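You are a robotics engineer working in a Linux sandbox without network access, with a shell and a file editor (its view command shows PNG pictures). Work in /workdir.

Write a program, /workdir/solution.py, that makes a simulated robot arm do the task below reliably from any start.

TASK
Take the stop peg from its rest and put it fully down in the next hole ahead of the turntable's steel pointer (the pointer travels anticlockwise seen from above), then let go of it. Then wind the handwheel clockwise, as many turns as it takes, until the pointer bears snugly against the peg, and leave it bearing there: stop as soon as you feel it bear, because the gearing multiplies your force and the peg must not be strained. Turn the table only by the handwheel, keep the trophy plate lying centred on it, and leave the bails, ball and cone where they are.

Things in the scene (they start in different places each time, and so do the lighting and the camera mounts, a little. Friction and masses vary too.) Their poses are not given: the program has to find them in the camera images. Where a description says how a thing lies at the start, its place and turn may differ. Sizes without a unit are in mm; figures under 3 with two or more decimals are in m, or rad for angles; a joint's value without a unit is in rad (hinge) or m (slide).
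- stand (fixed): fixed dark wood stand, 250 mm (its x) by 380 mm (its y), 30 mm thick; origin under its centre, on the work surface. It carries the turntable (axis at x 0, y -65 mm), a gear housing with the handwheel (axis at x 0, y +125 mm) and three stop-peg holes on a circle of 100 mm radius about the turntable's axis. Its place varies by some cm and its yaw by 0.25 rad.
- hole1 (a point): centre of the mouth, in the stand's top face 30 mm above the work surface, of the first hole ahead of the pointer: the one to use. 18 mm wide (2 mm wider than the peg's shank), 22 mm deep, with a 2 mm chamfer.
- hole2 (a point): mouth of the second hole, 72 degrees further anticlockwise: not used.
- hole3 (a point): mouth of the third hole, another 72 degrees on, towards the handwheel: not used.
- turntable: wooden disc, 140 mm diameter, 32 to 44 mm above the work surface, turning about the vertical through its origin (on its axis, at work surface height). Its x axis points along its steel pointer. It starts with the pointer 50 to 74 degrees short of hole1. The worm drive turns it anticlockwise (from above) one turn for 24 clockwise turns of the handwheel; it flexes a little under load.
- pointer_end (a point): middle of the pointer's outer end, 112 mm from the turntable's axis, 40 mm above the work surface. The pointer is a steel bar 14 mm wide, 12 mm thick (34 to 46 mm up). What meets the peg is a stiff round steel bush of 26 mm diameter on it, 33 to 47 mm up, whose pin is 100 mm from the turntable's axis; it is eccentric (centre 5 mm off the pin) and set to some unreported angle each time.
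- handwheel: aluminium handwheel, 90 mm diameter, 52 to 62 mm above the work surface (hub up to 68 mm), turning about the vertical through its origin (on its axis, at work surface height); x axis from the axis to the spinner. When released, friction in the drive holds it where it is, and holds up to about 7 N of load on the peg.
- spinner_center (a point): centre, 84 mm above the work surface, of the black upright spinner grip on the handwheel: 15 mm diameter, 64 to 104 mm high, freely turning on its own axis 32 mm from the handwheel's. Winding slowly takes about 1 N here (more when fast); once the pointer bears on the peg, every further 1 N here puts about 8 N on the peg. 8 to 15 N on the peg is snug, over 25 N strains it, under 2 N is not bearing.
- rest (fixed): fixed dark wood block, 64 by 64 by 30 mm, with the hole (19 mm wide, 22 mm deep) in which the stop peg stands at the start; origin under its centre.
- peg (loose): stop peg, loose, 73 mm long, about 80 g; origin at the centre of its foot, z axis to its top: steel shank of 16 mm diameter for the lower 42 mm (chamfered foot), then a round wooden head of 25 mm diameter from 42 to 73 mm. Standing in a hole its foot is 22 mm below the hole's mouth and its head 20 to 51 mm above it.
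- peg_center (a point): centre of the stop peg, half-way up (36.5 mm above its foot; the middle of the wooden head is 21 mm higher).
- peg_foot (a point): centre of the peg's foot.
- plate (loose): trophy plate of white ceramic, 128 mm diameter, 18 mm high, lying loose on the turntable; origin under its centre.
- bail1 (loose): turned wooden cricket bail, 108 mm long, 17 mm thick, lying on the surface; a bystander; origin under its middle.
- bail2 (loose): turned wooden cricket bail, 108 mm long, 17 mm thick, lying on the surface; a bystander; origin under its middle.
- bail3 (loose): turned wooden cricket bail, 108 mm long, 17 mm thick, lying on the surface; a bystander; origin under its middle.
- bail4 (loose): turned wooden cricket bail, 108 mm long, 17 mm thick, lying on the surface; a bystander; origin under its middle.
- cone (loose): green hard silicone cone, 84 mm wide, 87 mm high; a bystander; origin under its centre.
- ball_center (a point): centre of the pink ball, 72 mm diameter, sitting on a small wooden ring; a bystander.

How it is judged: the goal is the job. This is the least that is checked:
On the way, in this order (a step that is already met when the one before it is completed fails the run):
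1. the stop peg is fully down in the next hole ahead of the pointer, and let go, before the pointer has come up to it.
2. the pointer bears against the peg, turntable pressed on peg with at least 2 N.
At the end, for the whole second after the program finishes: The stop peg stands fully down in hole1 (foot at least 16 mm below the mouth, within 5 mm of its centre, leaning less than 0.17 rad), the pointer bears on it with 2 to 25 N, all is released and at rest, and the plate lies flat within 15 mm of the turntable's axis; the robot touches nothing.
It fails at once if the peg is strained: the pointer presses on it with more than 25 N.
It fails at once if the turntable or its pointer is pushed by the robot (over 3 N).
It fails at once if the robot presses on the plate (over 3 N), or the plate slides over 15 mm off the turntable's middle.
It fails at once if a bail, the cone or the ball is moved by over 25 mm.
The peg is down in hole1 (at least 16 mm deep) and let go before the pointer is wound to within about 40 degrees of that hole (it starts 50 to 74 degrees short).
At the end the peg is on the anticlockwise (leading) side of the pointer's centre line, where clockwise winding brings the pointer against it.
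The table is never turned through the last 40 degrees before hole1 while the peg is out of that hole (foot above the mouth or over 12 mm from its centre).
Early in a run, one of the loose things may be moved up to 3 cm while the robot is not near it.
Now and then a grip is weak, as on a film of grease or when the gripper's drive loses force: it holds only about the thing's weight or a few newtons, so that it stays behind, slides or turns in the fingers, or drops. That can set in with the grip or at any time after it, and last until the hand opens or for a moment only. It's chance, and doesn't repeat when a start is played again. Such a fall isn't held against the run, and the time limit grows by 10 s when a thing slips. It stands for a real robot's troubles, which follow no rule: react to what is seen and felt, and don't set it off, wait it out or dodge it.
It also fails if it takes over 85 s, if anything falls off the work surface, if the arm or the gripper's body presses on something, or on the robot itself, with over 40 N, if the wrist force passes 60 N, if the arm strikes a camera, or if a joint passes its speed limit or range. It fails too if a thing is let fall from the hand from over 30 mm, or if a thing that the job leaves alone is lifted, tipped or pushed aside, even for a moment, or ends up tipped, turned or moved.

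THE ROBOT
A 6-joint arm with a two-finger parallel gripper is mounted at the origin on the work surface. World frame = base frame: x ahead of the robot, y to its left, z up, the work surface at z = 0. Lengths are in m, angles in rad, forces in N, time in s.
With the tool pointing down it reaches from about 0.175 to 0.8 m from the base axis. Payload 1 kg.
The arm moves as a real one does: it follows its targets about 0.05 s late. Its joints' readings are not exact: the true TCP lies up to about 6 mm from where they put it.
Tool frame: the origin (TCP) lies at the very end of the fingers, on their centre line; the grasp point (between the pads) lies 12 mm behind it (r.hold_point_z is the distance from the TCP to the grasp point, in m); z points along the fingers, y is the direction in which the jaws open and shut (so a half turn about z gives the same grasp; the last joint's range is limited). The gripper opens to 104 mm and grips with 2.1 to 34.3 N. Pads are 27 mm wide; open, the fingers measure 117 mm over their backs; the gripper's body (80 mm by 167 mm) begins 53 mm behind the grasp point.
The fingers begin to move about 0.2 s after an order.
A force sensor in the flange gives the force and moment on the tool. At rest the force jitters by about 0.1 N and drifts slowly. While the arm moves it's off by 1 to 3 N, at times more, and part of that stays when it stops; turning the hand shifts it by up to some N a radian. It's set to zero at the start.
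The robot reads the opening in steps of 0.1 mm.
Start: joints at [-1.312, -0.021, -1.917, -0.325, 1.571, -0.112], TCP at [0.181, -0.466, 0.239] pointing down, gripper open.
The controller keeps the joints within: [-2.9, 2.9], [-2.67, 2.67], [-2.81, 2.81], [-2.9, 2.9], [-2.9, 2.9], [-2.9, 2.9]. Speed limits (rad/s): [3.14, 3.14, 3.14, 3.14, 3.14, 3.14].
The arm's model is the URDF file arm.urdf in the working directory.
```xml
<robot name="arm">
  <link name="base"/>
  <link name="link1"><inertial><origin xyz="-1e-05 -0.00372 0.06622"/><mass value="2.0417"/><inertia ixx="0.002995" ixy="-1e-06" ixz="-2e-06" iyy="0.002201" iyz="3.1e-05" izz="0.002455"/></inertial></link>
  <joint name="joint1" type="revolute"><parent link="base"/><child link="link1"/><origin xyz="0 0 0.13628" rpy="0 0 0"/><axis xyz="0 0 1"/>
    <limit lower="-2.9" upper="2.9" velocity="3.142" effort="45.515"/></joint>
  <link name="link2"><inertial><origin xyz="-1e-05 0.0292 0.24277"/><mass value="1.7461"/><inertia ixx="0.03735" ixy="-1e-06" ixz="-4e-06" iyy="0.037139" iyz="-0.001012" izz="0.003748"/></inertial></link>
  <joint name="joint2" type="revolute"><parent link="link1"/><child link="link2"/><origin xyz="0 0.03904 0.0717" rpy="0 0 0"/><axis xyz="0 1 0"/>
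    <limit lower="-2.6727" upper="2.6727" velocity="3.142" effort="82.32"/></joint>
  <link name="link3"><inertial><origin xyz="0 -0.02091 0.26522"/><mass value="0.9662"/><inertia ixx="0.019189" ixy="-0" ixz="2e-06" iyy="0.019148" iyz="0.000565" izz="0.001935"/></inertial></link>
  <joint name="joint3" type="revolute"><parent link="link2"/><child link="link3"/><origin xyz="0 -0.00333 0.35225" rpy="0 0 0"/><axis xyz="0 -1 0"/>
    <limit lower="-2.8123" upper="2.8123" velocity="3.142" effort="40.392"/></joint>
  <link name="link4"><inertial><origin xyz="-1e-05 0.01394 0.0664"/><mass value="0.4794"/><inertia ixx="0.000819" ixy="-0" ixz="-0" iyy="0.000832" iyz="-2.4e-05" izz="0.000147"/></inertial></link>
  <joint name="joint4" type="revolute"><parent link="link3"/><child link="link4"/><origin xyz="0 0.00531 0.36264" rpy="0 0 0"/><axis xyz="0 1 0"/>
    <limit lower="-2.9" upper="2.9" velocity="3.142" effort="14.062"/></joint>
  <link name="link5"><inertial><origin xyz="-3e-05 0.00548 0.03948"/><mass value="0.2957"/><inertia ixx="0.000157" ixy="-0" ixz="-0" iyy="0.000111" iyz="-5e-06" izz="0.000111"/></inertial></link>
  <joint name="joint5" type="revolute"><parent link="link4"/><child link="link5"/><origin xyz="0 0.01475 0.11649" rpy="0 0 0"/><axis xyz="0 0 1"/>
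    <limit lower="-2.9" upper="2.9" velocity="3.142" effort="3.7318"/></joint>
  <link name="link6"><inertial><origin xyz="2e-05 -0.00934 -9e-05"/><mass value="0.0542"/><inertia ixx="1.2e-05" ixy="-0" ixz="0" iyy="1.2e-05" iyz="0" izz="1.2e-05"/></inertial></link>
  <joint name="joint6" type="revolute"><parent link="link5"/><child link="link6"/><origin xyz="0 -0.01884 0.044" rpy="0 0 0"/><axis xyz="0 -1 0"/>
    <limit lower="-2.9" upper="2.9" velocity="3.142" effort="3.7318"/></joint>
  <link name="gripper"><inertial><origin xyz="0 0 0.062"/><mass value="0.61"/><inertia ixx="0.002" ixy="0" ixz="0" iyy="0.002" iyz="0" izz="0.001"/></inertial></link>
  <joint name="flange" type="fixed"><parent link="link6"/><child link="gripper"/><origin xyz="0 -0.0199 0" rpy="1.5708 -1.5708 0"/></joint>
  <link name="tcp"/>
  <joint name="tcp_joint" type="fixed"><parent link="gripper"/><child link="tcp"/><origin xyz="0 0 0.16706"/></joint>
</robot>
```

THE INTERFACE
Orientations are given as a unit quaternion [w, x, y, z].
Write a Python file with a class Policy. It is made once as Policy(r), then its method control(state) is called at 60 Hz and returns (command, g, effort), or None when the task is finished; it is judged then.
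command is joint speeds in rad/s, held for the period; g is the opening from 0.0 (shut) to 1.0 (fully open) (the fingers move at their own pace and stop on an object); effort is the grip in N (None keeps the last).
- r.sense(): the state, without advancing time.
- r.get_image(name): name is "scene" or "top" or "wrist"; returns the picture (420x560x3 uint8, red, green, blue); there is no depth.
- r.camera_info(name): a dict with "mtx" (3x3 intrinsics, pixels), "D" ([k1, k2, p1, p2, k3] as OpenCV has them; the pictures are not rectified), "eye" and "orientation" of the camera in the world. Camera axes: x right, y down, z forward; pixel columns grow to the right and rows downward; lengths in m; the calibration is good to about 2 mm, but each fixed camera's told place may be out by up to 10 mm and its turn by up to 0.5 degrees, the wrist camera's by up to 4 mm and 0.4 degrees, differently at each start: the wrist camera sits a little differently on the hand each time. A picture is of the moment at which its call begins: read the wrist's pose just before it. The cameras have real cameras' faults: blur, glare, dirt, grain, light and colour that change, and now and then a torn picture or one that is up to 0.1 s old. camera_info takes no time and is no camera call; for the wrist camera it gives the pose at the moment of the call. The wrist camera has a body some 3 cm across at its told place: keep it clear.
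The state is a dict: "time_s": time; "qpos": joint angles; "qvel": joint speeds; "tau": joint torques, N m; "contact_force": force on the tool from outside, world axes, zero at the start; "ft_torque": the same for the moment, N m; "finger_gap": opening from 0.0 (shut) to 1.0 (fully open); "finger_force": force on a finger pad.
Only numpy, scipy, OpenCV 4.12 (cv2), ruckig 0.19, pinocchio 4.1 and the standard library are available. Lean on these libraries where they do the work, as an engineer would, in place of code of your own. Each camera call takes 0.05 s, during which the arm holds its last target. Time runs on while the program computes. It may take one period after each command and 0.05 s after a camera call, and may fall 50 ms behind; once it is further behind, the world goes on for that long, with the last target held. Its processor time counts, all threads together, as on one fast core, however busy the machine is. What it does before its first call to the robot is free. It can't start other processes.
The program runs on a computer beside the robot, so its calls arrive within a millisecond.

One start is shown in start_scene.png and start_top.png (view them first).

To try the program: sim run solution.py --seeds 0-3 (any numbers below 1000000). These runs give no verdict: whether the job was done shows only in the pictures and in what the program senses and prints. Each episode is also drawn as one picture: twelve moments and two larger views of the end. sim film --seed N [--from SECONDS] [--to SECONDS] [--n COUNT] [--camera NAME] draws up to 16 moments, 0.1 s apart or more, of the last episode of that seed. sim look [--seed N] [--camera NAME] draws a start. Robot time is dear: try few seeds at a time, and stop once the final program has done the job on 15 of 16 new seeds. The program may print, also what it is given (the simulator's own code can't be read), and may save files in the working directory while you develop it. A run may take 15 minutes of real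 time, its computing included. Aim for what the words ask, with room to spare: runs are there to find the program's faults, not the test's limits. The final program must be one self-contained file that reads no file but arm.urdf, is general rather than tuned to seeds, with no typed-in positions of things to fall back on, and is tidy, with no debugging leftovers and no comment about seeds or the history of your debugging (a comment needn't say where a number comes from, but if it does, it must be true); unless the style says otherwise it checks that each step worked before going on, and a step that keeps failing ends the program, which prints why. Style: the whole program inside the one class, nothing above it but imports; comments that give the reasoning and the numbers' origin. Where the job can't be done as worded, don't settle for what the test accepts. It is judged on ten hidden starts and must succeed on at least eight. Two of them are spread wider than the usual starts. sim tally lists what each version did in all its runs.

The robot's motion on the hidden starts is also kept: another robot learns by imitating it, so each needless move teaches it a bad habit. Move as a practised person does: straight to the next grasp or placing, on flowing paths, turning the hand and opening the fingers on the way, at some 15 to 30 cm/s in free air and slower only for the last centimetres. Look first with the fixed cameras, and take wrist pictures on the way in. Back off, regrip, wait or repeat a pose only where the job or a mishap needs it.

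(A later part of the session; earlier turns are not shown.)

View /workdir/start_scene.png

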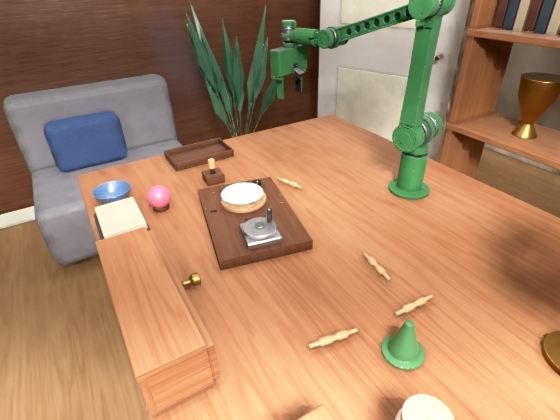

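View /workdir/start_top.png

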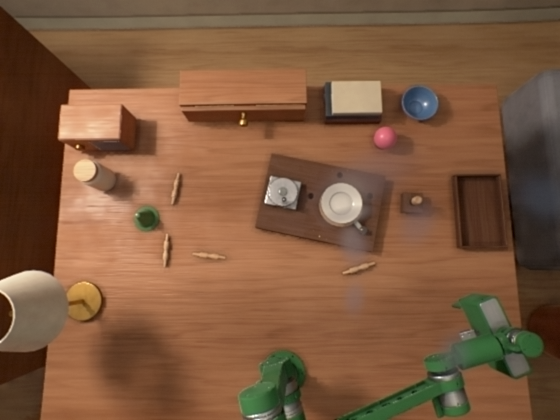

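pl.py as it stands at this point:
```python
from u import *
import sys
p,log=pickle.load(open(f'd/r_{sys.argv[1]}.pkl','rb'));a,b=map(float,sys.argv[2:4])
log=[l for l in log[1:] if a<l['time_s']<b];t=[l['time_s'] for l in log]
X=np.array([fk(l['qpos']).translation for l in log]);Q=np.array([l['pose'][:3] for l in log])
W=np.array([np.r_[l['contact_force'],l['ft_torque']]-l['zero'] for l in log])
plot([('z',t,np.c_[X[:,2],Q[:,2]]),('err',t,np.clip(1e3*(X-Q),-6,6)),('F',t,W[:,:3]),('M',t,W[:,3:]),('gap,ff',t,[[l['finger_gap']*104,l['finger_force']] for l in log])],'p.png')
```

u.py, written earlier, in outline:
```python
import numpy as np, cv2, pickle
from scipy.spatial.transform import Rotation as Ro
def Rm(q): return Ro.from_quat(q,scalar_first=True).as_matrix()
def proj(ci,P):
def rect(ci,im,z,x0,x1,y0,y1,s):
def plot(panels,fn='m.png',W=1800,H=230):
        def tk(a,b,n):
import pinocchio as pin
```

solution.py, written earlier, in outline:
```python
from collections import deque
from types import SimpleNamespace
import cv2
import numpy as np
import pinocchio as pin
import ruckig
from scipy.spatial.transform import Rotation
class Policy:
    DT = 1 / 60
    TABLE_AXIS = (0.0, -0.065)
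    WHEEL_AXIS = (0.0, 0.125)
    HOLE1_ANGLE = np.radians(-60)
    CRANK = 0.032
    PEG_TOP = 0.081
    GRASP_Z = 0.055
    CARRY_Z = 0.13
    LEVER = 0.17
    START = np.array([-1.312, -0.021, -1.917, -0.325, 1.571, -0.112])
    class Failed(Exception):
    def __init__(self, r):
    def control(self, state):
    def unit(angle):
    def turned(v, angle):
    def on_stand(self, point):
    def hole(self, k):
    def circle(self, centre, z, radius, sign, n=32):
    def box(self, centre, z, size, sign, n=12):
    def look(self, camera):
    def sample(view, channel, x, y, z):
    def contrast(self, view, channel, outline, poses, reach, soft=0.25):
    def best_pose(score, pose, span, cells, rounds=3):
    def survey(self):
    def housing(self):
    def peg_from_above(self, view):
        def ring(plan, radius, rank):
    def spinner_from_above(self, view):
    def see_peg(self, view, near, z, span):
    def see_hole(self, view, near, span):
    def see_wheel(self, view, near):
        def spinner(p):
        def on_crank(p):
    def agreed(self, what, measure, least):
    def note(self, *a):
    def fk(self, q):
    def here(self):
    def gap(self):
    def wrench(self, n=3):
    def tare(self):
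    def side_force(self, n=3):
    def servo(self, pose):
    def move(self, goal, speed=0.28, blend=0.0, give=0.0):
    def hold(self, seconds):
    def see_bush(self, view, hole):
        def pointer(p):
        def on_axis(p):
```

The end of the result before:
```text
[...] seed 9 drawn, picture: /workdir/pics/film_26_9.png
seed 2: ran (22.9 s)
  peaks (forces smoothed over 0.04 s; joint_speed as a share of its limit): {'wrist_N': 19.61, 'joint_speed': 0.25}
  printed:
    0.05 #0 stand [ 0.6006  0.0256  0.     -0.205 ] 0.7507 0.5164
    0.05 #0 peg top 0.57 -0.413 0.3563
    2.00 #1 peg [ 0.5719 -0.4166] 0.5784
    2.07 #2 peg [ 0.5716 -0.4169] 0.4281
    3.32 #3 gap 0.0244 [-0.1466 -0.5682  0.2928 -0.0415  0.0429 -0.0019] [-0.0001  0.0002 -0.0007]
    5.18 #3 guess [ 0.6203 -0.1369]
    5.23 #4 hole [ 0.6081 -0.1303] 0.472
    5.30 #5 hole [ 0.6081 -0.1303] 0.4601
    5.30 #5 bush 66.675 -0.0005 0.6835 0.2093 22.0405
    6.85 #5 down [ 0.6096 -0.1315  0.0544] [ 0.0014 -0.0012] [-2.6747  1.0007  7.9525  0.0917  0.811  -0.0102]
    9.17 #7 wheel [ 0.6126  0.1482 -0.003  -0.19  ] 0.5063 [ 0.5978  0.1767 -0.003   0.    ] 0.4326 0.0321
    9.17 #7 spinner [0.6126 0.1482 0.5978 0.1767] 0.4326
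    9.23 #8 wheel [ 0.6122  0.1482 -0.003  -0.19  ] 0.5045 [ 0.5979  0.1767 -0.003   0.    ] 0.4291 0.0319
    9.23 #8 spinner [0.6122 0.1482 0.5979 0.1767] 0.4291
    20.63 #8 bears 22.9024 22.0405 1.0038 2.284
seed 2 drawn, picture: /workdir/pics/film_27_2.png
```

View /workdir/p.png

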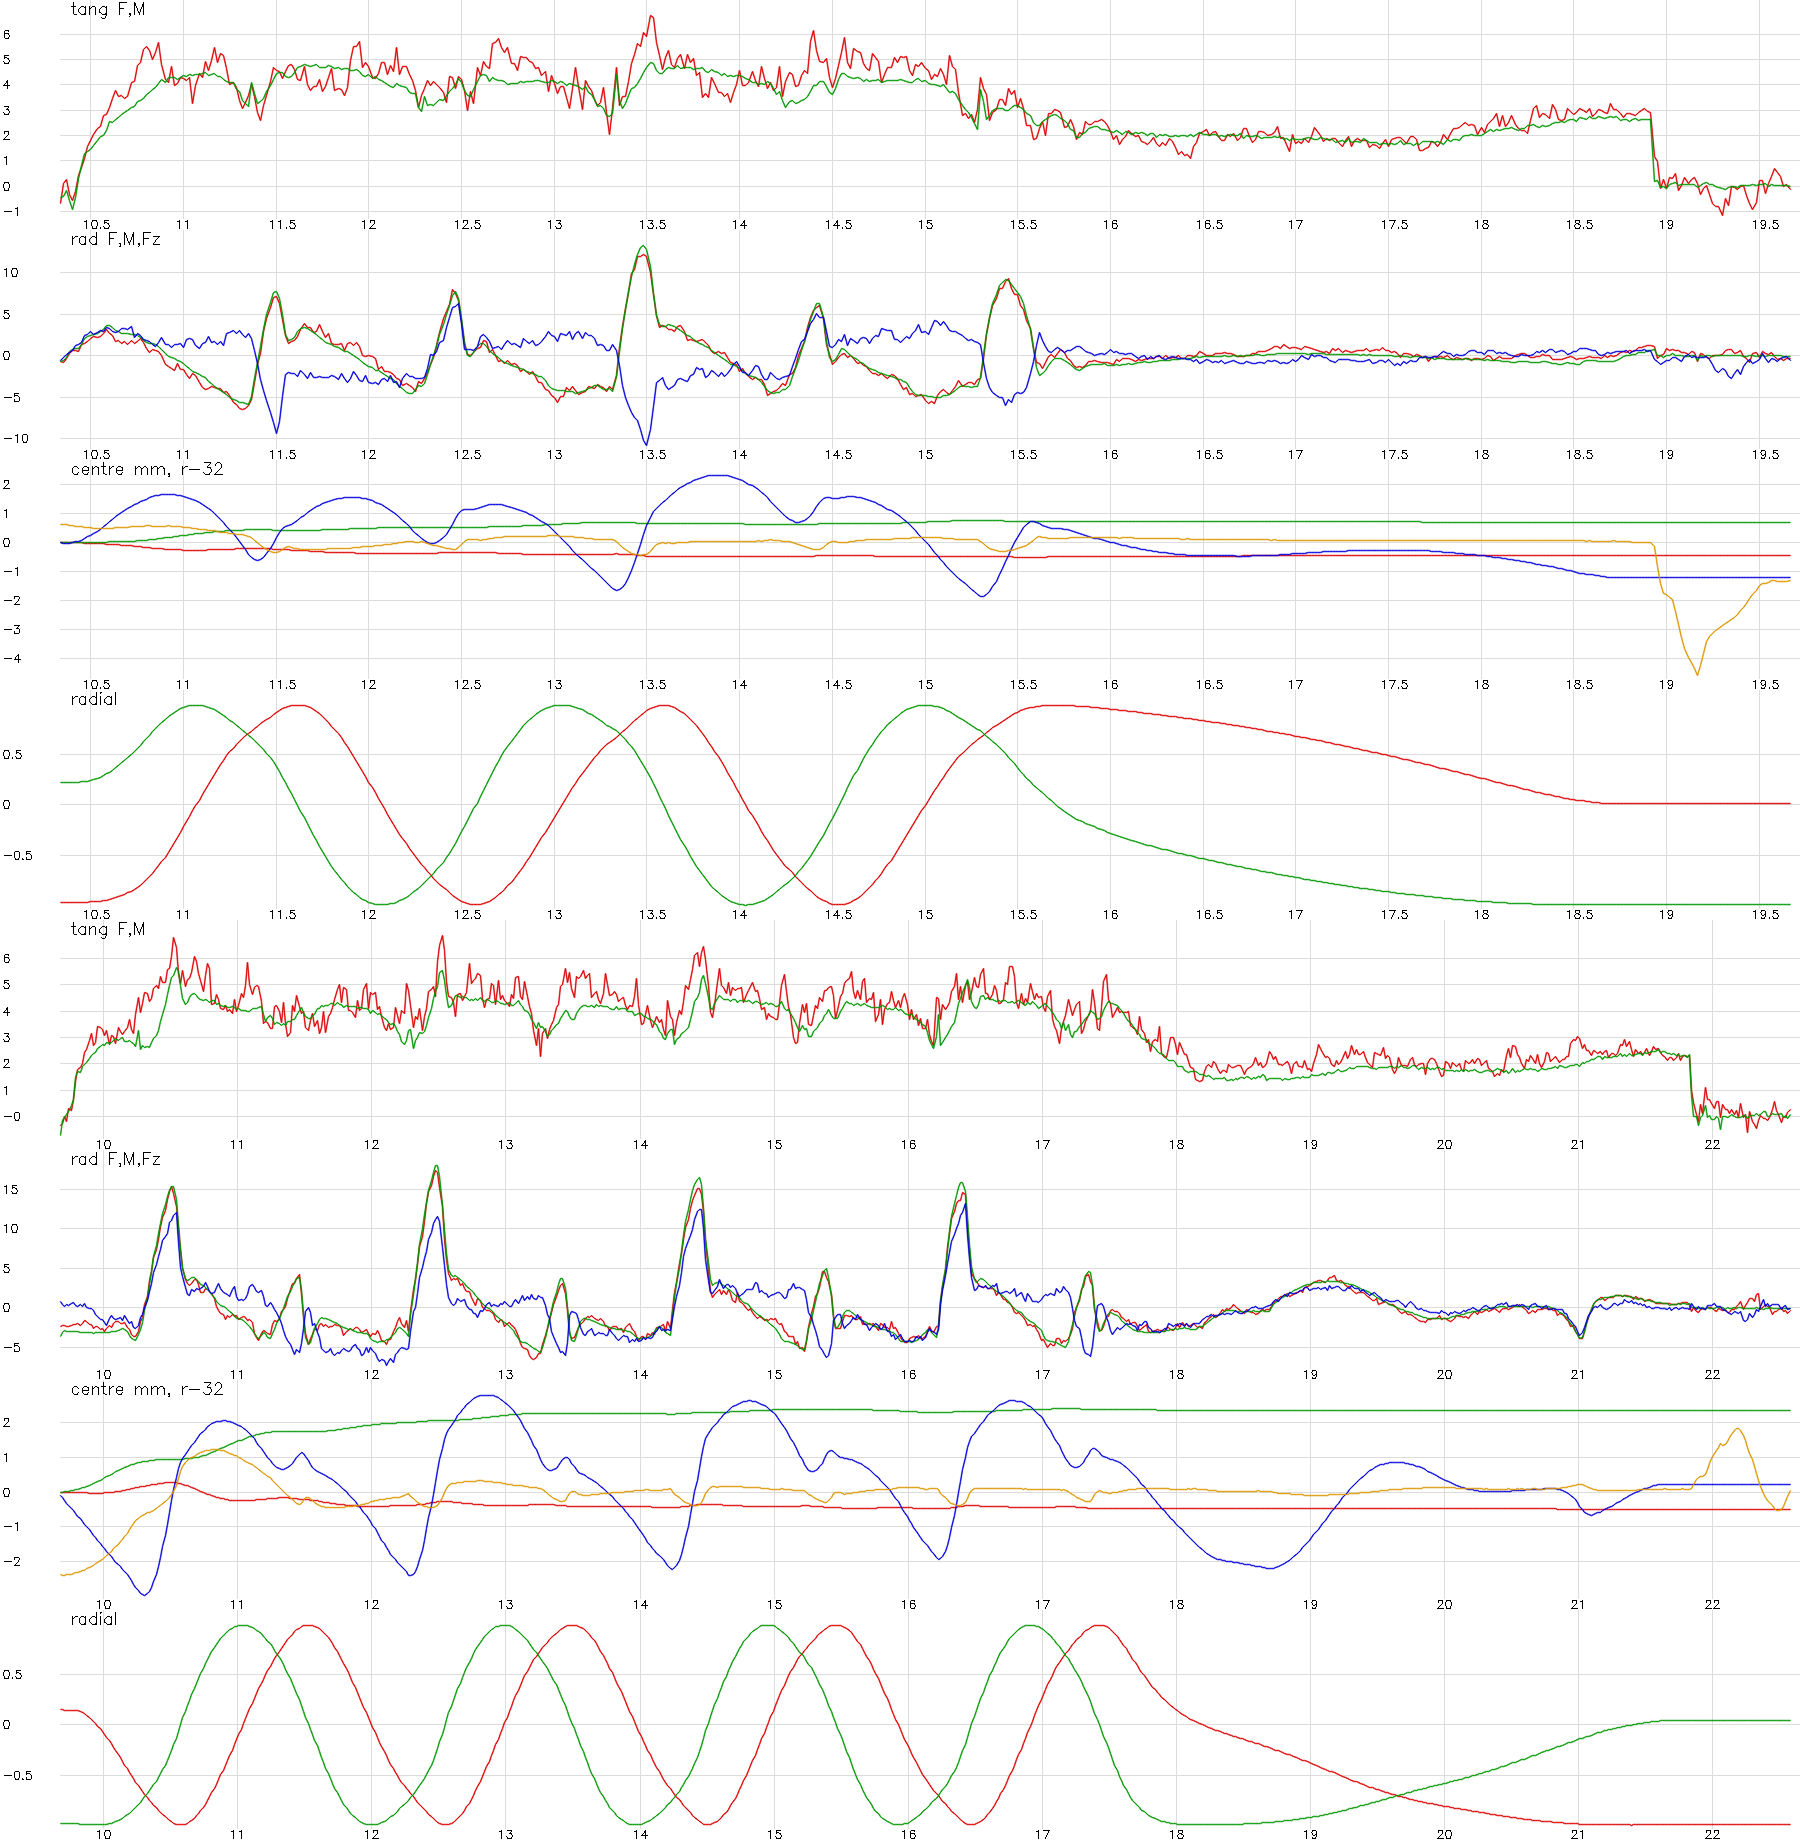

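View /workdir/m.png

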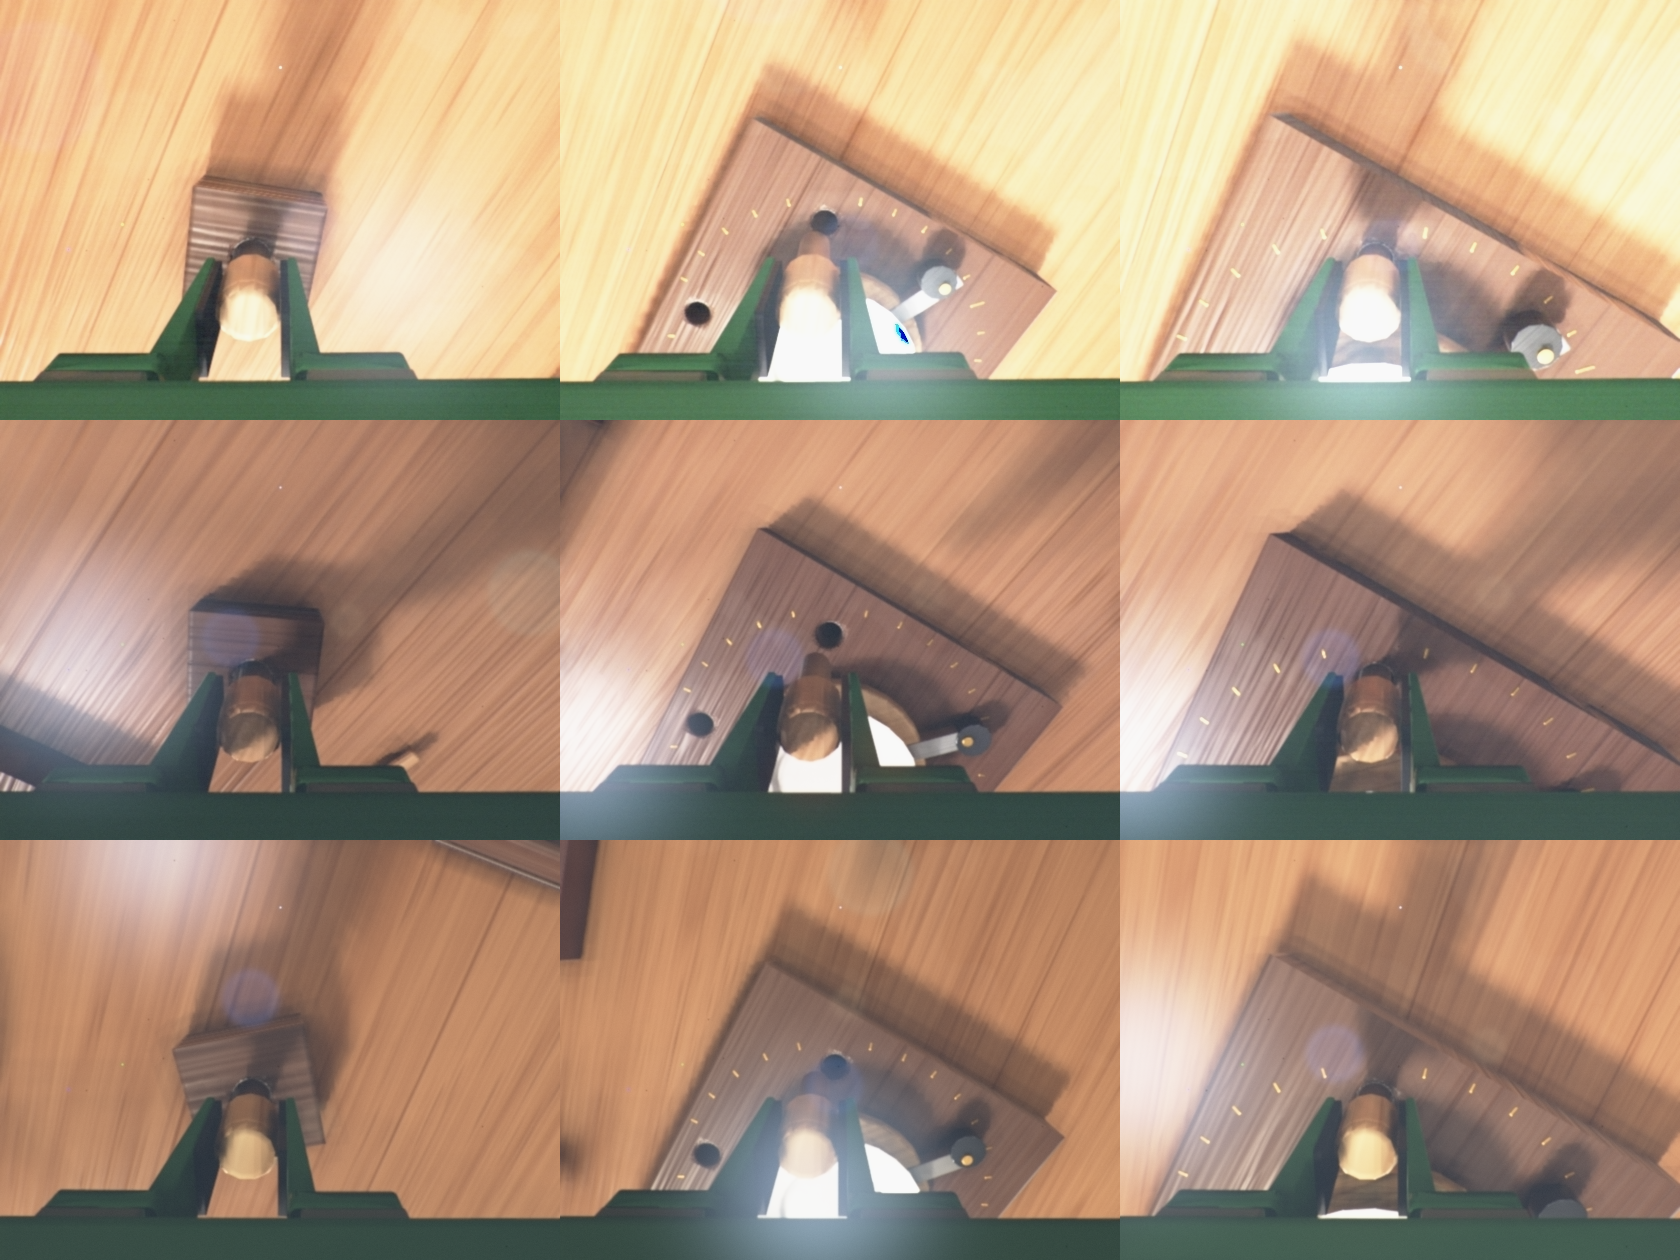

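```bash
cd /workdir; python pl.py 2 2 7.5
cat > t4.py <<'E'
from u import *
import importlib,solution,time,sys
from solution import Policy
class R:
    def __init__(s,p): s.p=p
    def sense(s): return s.p[3]
    def camera_info(s,n): return s.p[1]
    def get_image(s,n): return s.p[2]
def load(seed,k):
    p,log=pickle.load(open(f'd/r_{seed}.pkl','rb'));P=Policy(R(p[k]));return P,P.look(p[k][0]),p[k]
def outline(eye,top,axis):
    mid=top-axis*.03
    side=np.cross(axis,eye-mid);side/=np.linalg.norm(side,axis=1,keepdims=True);near=np.cross(side,axis)
    T=[]
    for a in np.linspace(0,np.pi,11)[1:-1]:
        T+=[(0,.0125,-a,.7),(.031,.0125,a,-.7)]
    for a in np.linspace(0,np.pi,7)[1:-1]: T+=[(.072,.0075,a,-.7),(0.0005,.012,a,-.7)]
    for a in(0,np.pi):
        T+=[(h,.0125,a,0) for h in np.linspace(.002,.029,6)]+[(h,.008,a,0) for h in np.linspace(.05,.07,5)]
    h,r,a,ax=np.array(T).T[:,None,:,None]
    rad=np.cos(a)*side[:,None]+np.sin(a)*near[:,None]
    return top[:,None]-h*axis[:,None]+r*rad, rad*np.sqrt(1-ax**2)+ax*axis[:,None]
def score(P,v,top,axis):
    p,n=outline(v.eye,top,axis)
    f=lambda q:P.sample(v,v.rgb,*np.moveaxis(q,-1,0))
    d=np.linalg.norm(f(p-n*.0008)-f(p+n*.0008),axis=-1)
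    return (d/(d+.25)).mean(1)
if __name__=='__main__':
  rows=[]
  for seed in(0,9,2):
    row=[]
    for k in(3,5,6):
        P,v,pic=load(seed,k);t=time.time()
        def geo(p):
            return v.tcp.translation+p[:,:3]@v.tcp.rotation.T, np.c_[np.sin(p[:,3]),0*p[:,3],-np.cos(p[:,3])]@v.tcp.rotation.T
        f=lambda p:score(P,v,*geo(p))
        a,sa=P.best_pose(f,np.array([0,0,-.026,0]),(.006,.005,0,0),13)
        b,sb=P.best_pose(lambda p:f(p+np.outer(p[:,2]+.026,[-.5,0,0,0])),a+[0,0,.008,0]*np.array(1),(.014,0,.014,.3),15)
        b=b+(b[2]+.026)*np.array([-.5,0,0,0])
        print(seed,k,a*1e3,round(sa,3),b*1e3,round(sb,3),round(time.time()-t,2))
        im=cv2.resize(pic[2][200:380,190:320,::-1],None,fx=3,fy=3,interpolation=cv2.INTER_CUBIC)
        for q,c in((a,(0,0,255)),(b,(255,0,0))):
            for x in proj(pic[1],outline(v.eye,*geo(q[None]))[0][0]): cv2.circle(im,tuple(((x-[190,200])*3+1).astype(int)),2,c,-1)
        row.append(im)
    rows.append(np.hstack(row))
  cv2.imwrite('m.png',np.vstack(rows))
E
python t4.py
```

View /workdir/p.png

View /workdir/m.png

```text
0 3 [ -1.25   2.5  -26.     0.  ] 0.468 [ -4.75     2.5    -19.     -53.5714] 0.506 0.05
0 5 [ -2.      1.875 -26.      0.   ] 0.371 [-13.       1.875  -34.      42.8571] 0.406 0.05
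0 6 [ -2.25     2.2917 -26.       0.    ] 0.382 [ -5.25     2.2917 -19.     -32.1429] 0.424 0.06
9 3 [ -0.25   2.5  -26.     0.  ] 0.373 [-10.25     2.5    -29.     321.4286] 0.444 0.07
9 5 [  0.25     2.2917 -26.       0.    ] 0.441 [-11.25     2.2917 -27.     321.4286] 0.482 0.05
9 6 [ -1.5    1.25 -26.     0.  ] 0.414 [ -4.5      1.25   -20.      32.1429] 0.472 0.05
2 3 [  1.25     3.9583 -26.       0.    ] 0.374 [  -5.        3.9583  -22.5    -192.8571] 0.414 0.06
2 5 [ -2.       1.6667 -26.       0.    ] 0.229 [-12.       1.6667 -30.     203.5714] 0.389 0.05
2 6 [  1.75     2.2917 -26.       0.    ] 0.424 [  1.       2.2917 -24.5    128.5714] 0.434 0.05
```

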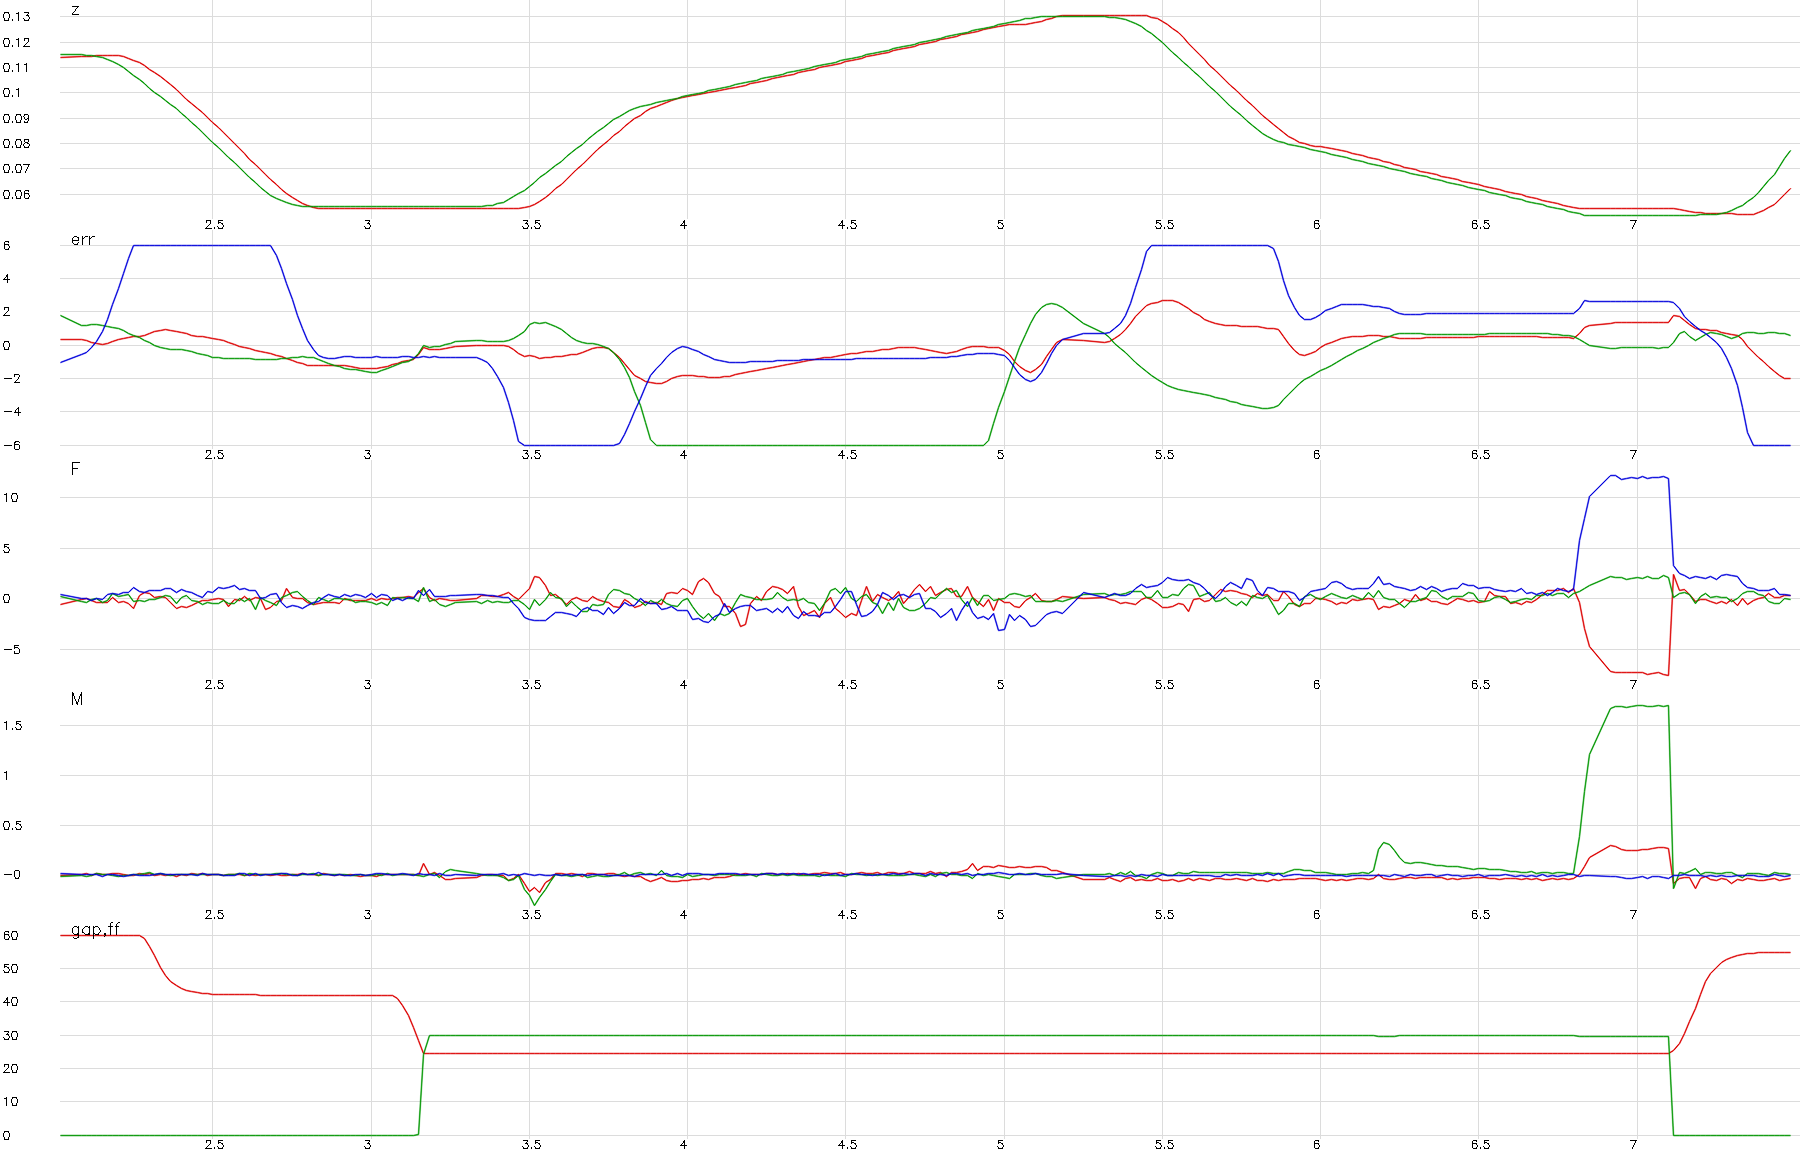

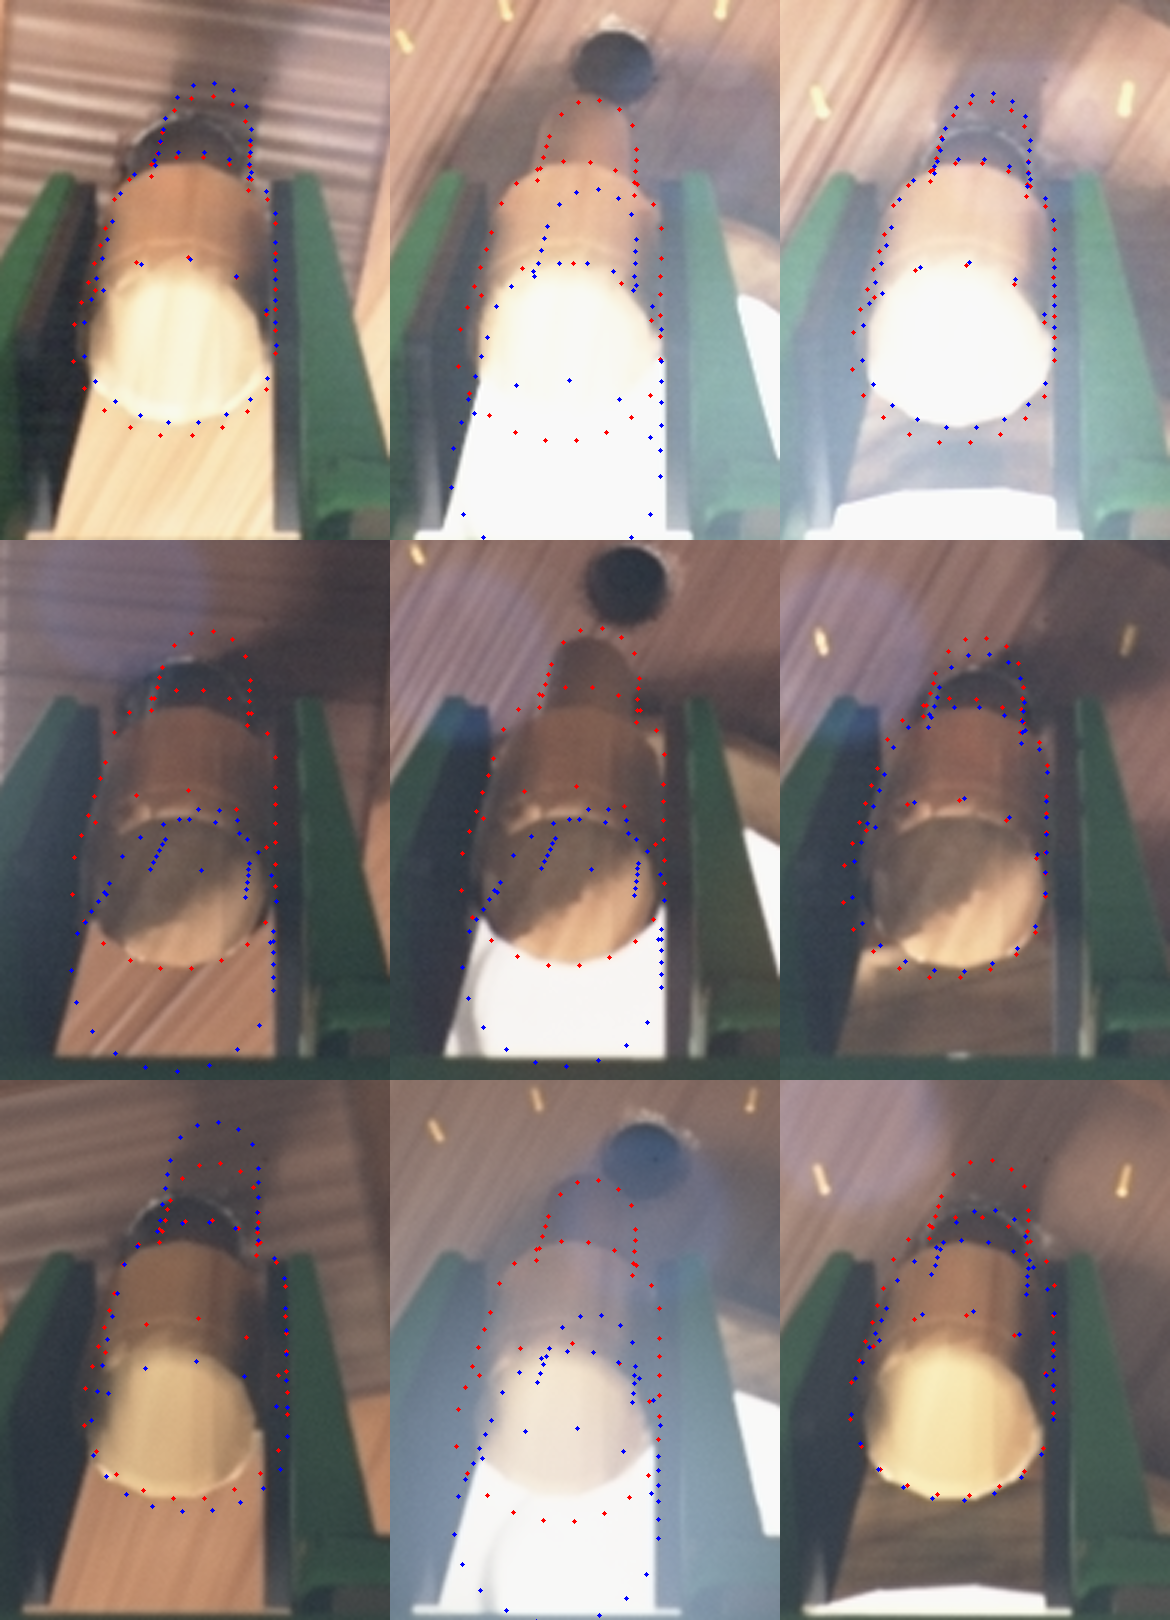

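```bash
cd /workdir; cat > t5.py <<'E'
from t4 import *
def cal(P,v,gap):
    y,h=np.meshgrid(np.arange(-.09,.09,.00025),np.linspace(.004,.03,14))
    Q=v.tcp.translation+np.stack([0*y+.0125,y,-h],-1)@v.tcp.rotation.T
    c=P.sample(v,v.rgb,*np.moveaxis(Q,-1,0));g=c[...,1]-c[...,0]
    e=np.roll(g,4,1)-np.roll(g,-4,1)
    R=np.where((y>gap/2)&(y<gap/2+.022),e,-9).argmax(1);L=np.where((-y>gap/2)&(-y<gap/2+.022),-e,-9).argmax(1)
    m=(y[0,R]+y[0,L])/2
    return np.median(m)*1e3,np.std(m)*1e3,((y[0,R]-y[0,L])/2-gap/2)[::4]*1e3
for s in(0,9,2):
    for k in(1,7):
        P,v,p=load(s,k);print(s,k,cal(P,v,p[3]['finger_gap']*.104))
    log=[l for l in pickle.load(open(f'd/r_{s}.pkl','rb'))[1] if l['trace'] is not None]
    W=np.array([np.r_[l['contact_force'],l['ft_torque']]-l['zero'] for l in log]);T=np.array([l['trace'] for l in log])
    F=(W[:,:2]*T[:,3:5]).sum(1);M=(np.c_[-W[:,4],W[:,3]]*T[:,3:5]).sum(1)
    print('lever',M@M/(M@F),'centre shift',1e3*(T[-1,1:3]-T[0,1:3]))
P,v,p=load(1,1);print(1,cal(P,v,p[3]['finger_gap']*.104))
for i in range(2,16):
    d=pickle.load(open(f'd/p0_{i}.pkl','rb'));P=Policy(R((0,d['wrist'][0],d['wrist'][1][0],d['st'])));print(i,cal(P,P.look('wrist'),.104))
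E
python t5.py
```

```text
0 1 (np.float64(2.4375000000000853), np.float64(1.081979301642908), array([9.2204, 5.0954, 5.7204, 6.2204]))
0 7 (np.float64(2.7500000000000857), np.float64(0.08793623037317959), array([5.6037, 5.6037, 5.9787, 6.3537]))
lever 0.1767973776084219 centre shift [-0.45    0.6908]
9 1 (np.float64(2.2500000000000853), np.float64(0.09982446328124071), array([6.4704, 6.9704, 7.7204, 8.2204]))
9 7 (np.float64(2.3750000000000853), np.float64(0.1779005254033151), array([6.9787, 7.4787, 8.1037, 8.3537]))
lever 0.1822026557730393 centre shift [-0.4983  2.3387]
2 1 (np.float64(1.8750000000000848), np.float64(0.032192422102357066), array([5.4704, 5.0954, 5.3454, 5.8454]))
2 7 (np.float64(1.8750000000000848), np.float64(1.799588955334876), array([12.8537,  4.8537,  5.6037,  6.1037]))
lever 0.17811829444108468 centre shift [0.8791 1.3517]
1 (np.float64(-1.437499999999918), np.float64(0.1025814758310363), array([6.3454, 6.5954, 6.9704, 7.4704]))
2 (np.float64(1.5000000000000846), np.float64(0.11293848786315648), array([5.125, 4.25 , 5.   , 5.375]))
3 (np.float64(0.875000000000084), np.float64(0.057170752119936205), array([6.625, 7.125, 7.75 , 8.375]))
4 (np.float64(0.875000000000084), np.float64(0.09982446328124071), array([7.25 , 7.75 , 8.5  , 8.875]))
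5 (np.float64(1.0000000000000842), np.float64(0.1075142373106456), array([10.   , 10.25 , 11.   , 11.625]))
6 (np.float64(2.0000000000000853), np.float64(0.1312226647919561), array([6.625, 6.875, 7.25 , 7.75 ]))
7 (np.float64(-0.12499999999991684), np.float64(0.08423197439336261), array([6.375, 6.875, 7.25 , 8.   ]))
8 (np.float64(-0.6874999999999174), np.float64(0.18406721542936), array([6.   , 6.375, 6.75 , 7.125]))
9 (np.float64(2.2500000000000853), np.float64(0.07985957062499255), array([6.875, 7.375, 7.75 , 8.375]))
10 (np.float64(-1.1874999999999178), np.float64(0.09149063183892506), array([4.375, 4.5  , 5.   , 5.625]))
11 (np.float64(2.5000000000000853), np.float64(1.3039688728756431), array([9.25 , 3.625, 4.   , 4.625]))
12 (np.float64(0.12500000000008338), np.float64(0.07362688617174401), array([8.125, 8.625, 9.125, 9.625]))
13 (np.float64(2.8750000000000857), np.float64(0.061858957413174244), array([6.375, 6.875, 7.25 , 7.75 ]))
14 (np.float64(2.0000000000000853), np.float64(0.09278843611976137), array([5.25 , 5.25 , 5.875, 6.125]))
15 (np.float64(-3.1874999999999196), np.float64(0.12242240357859019), array([7.125, 7.625, 8.375, 8.75 ]))
```

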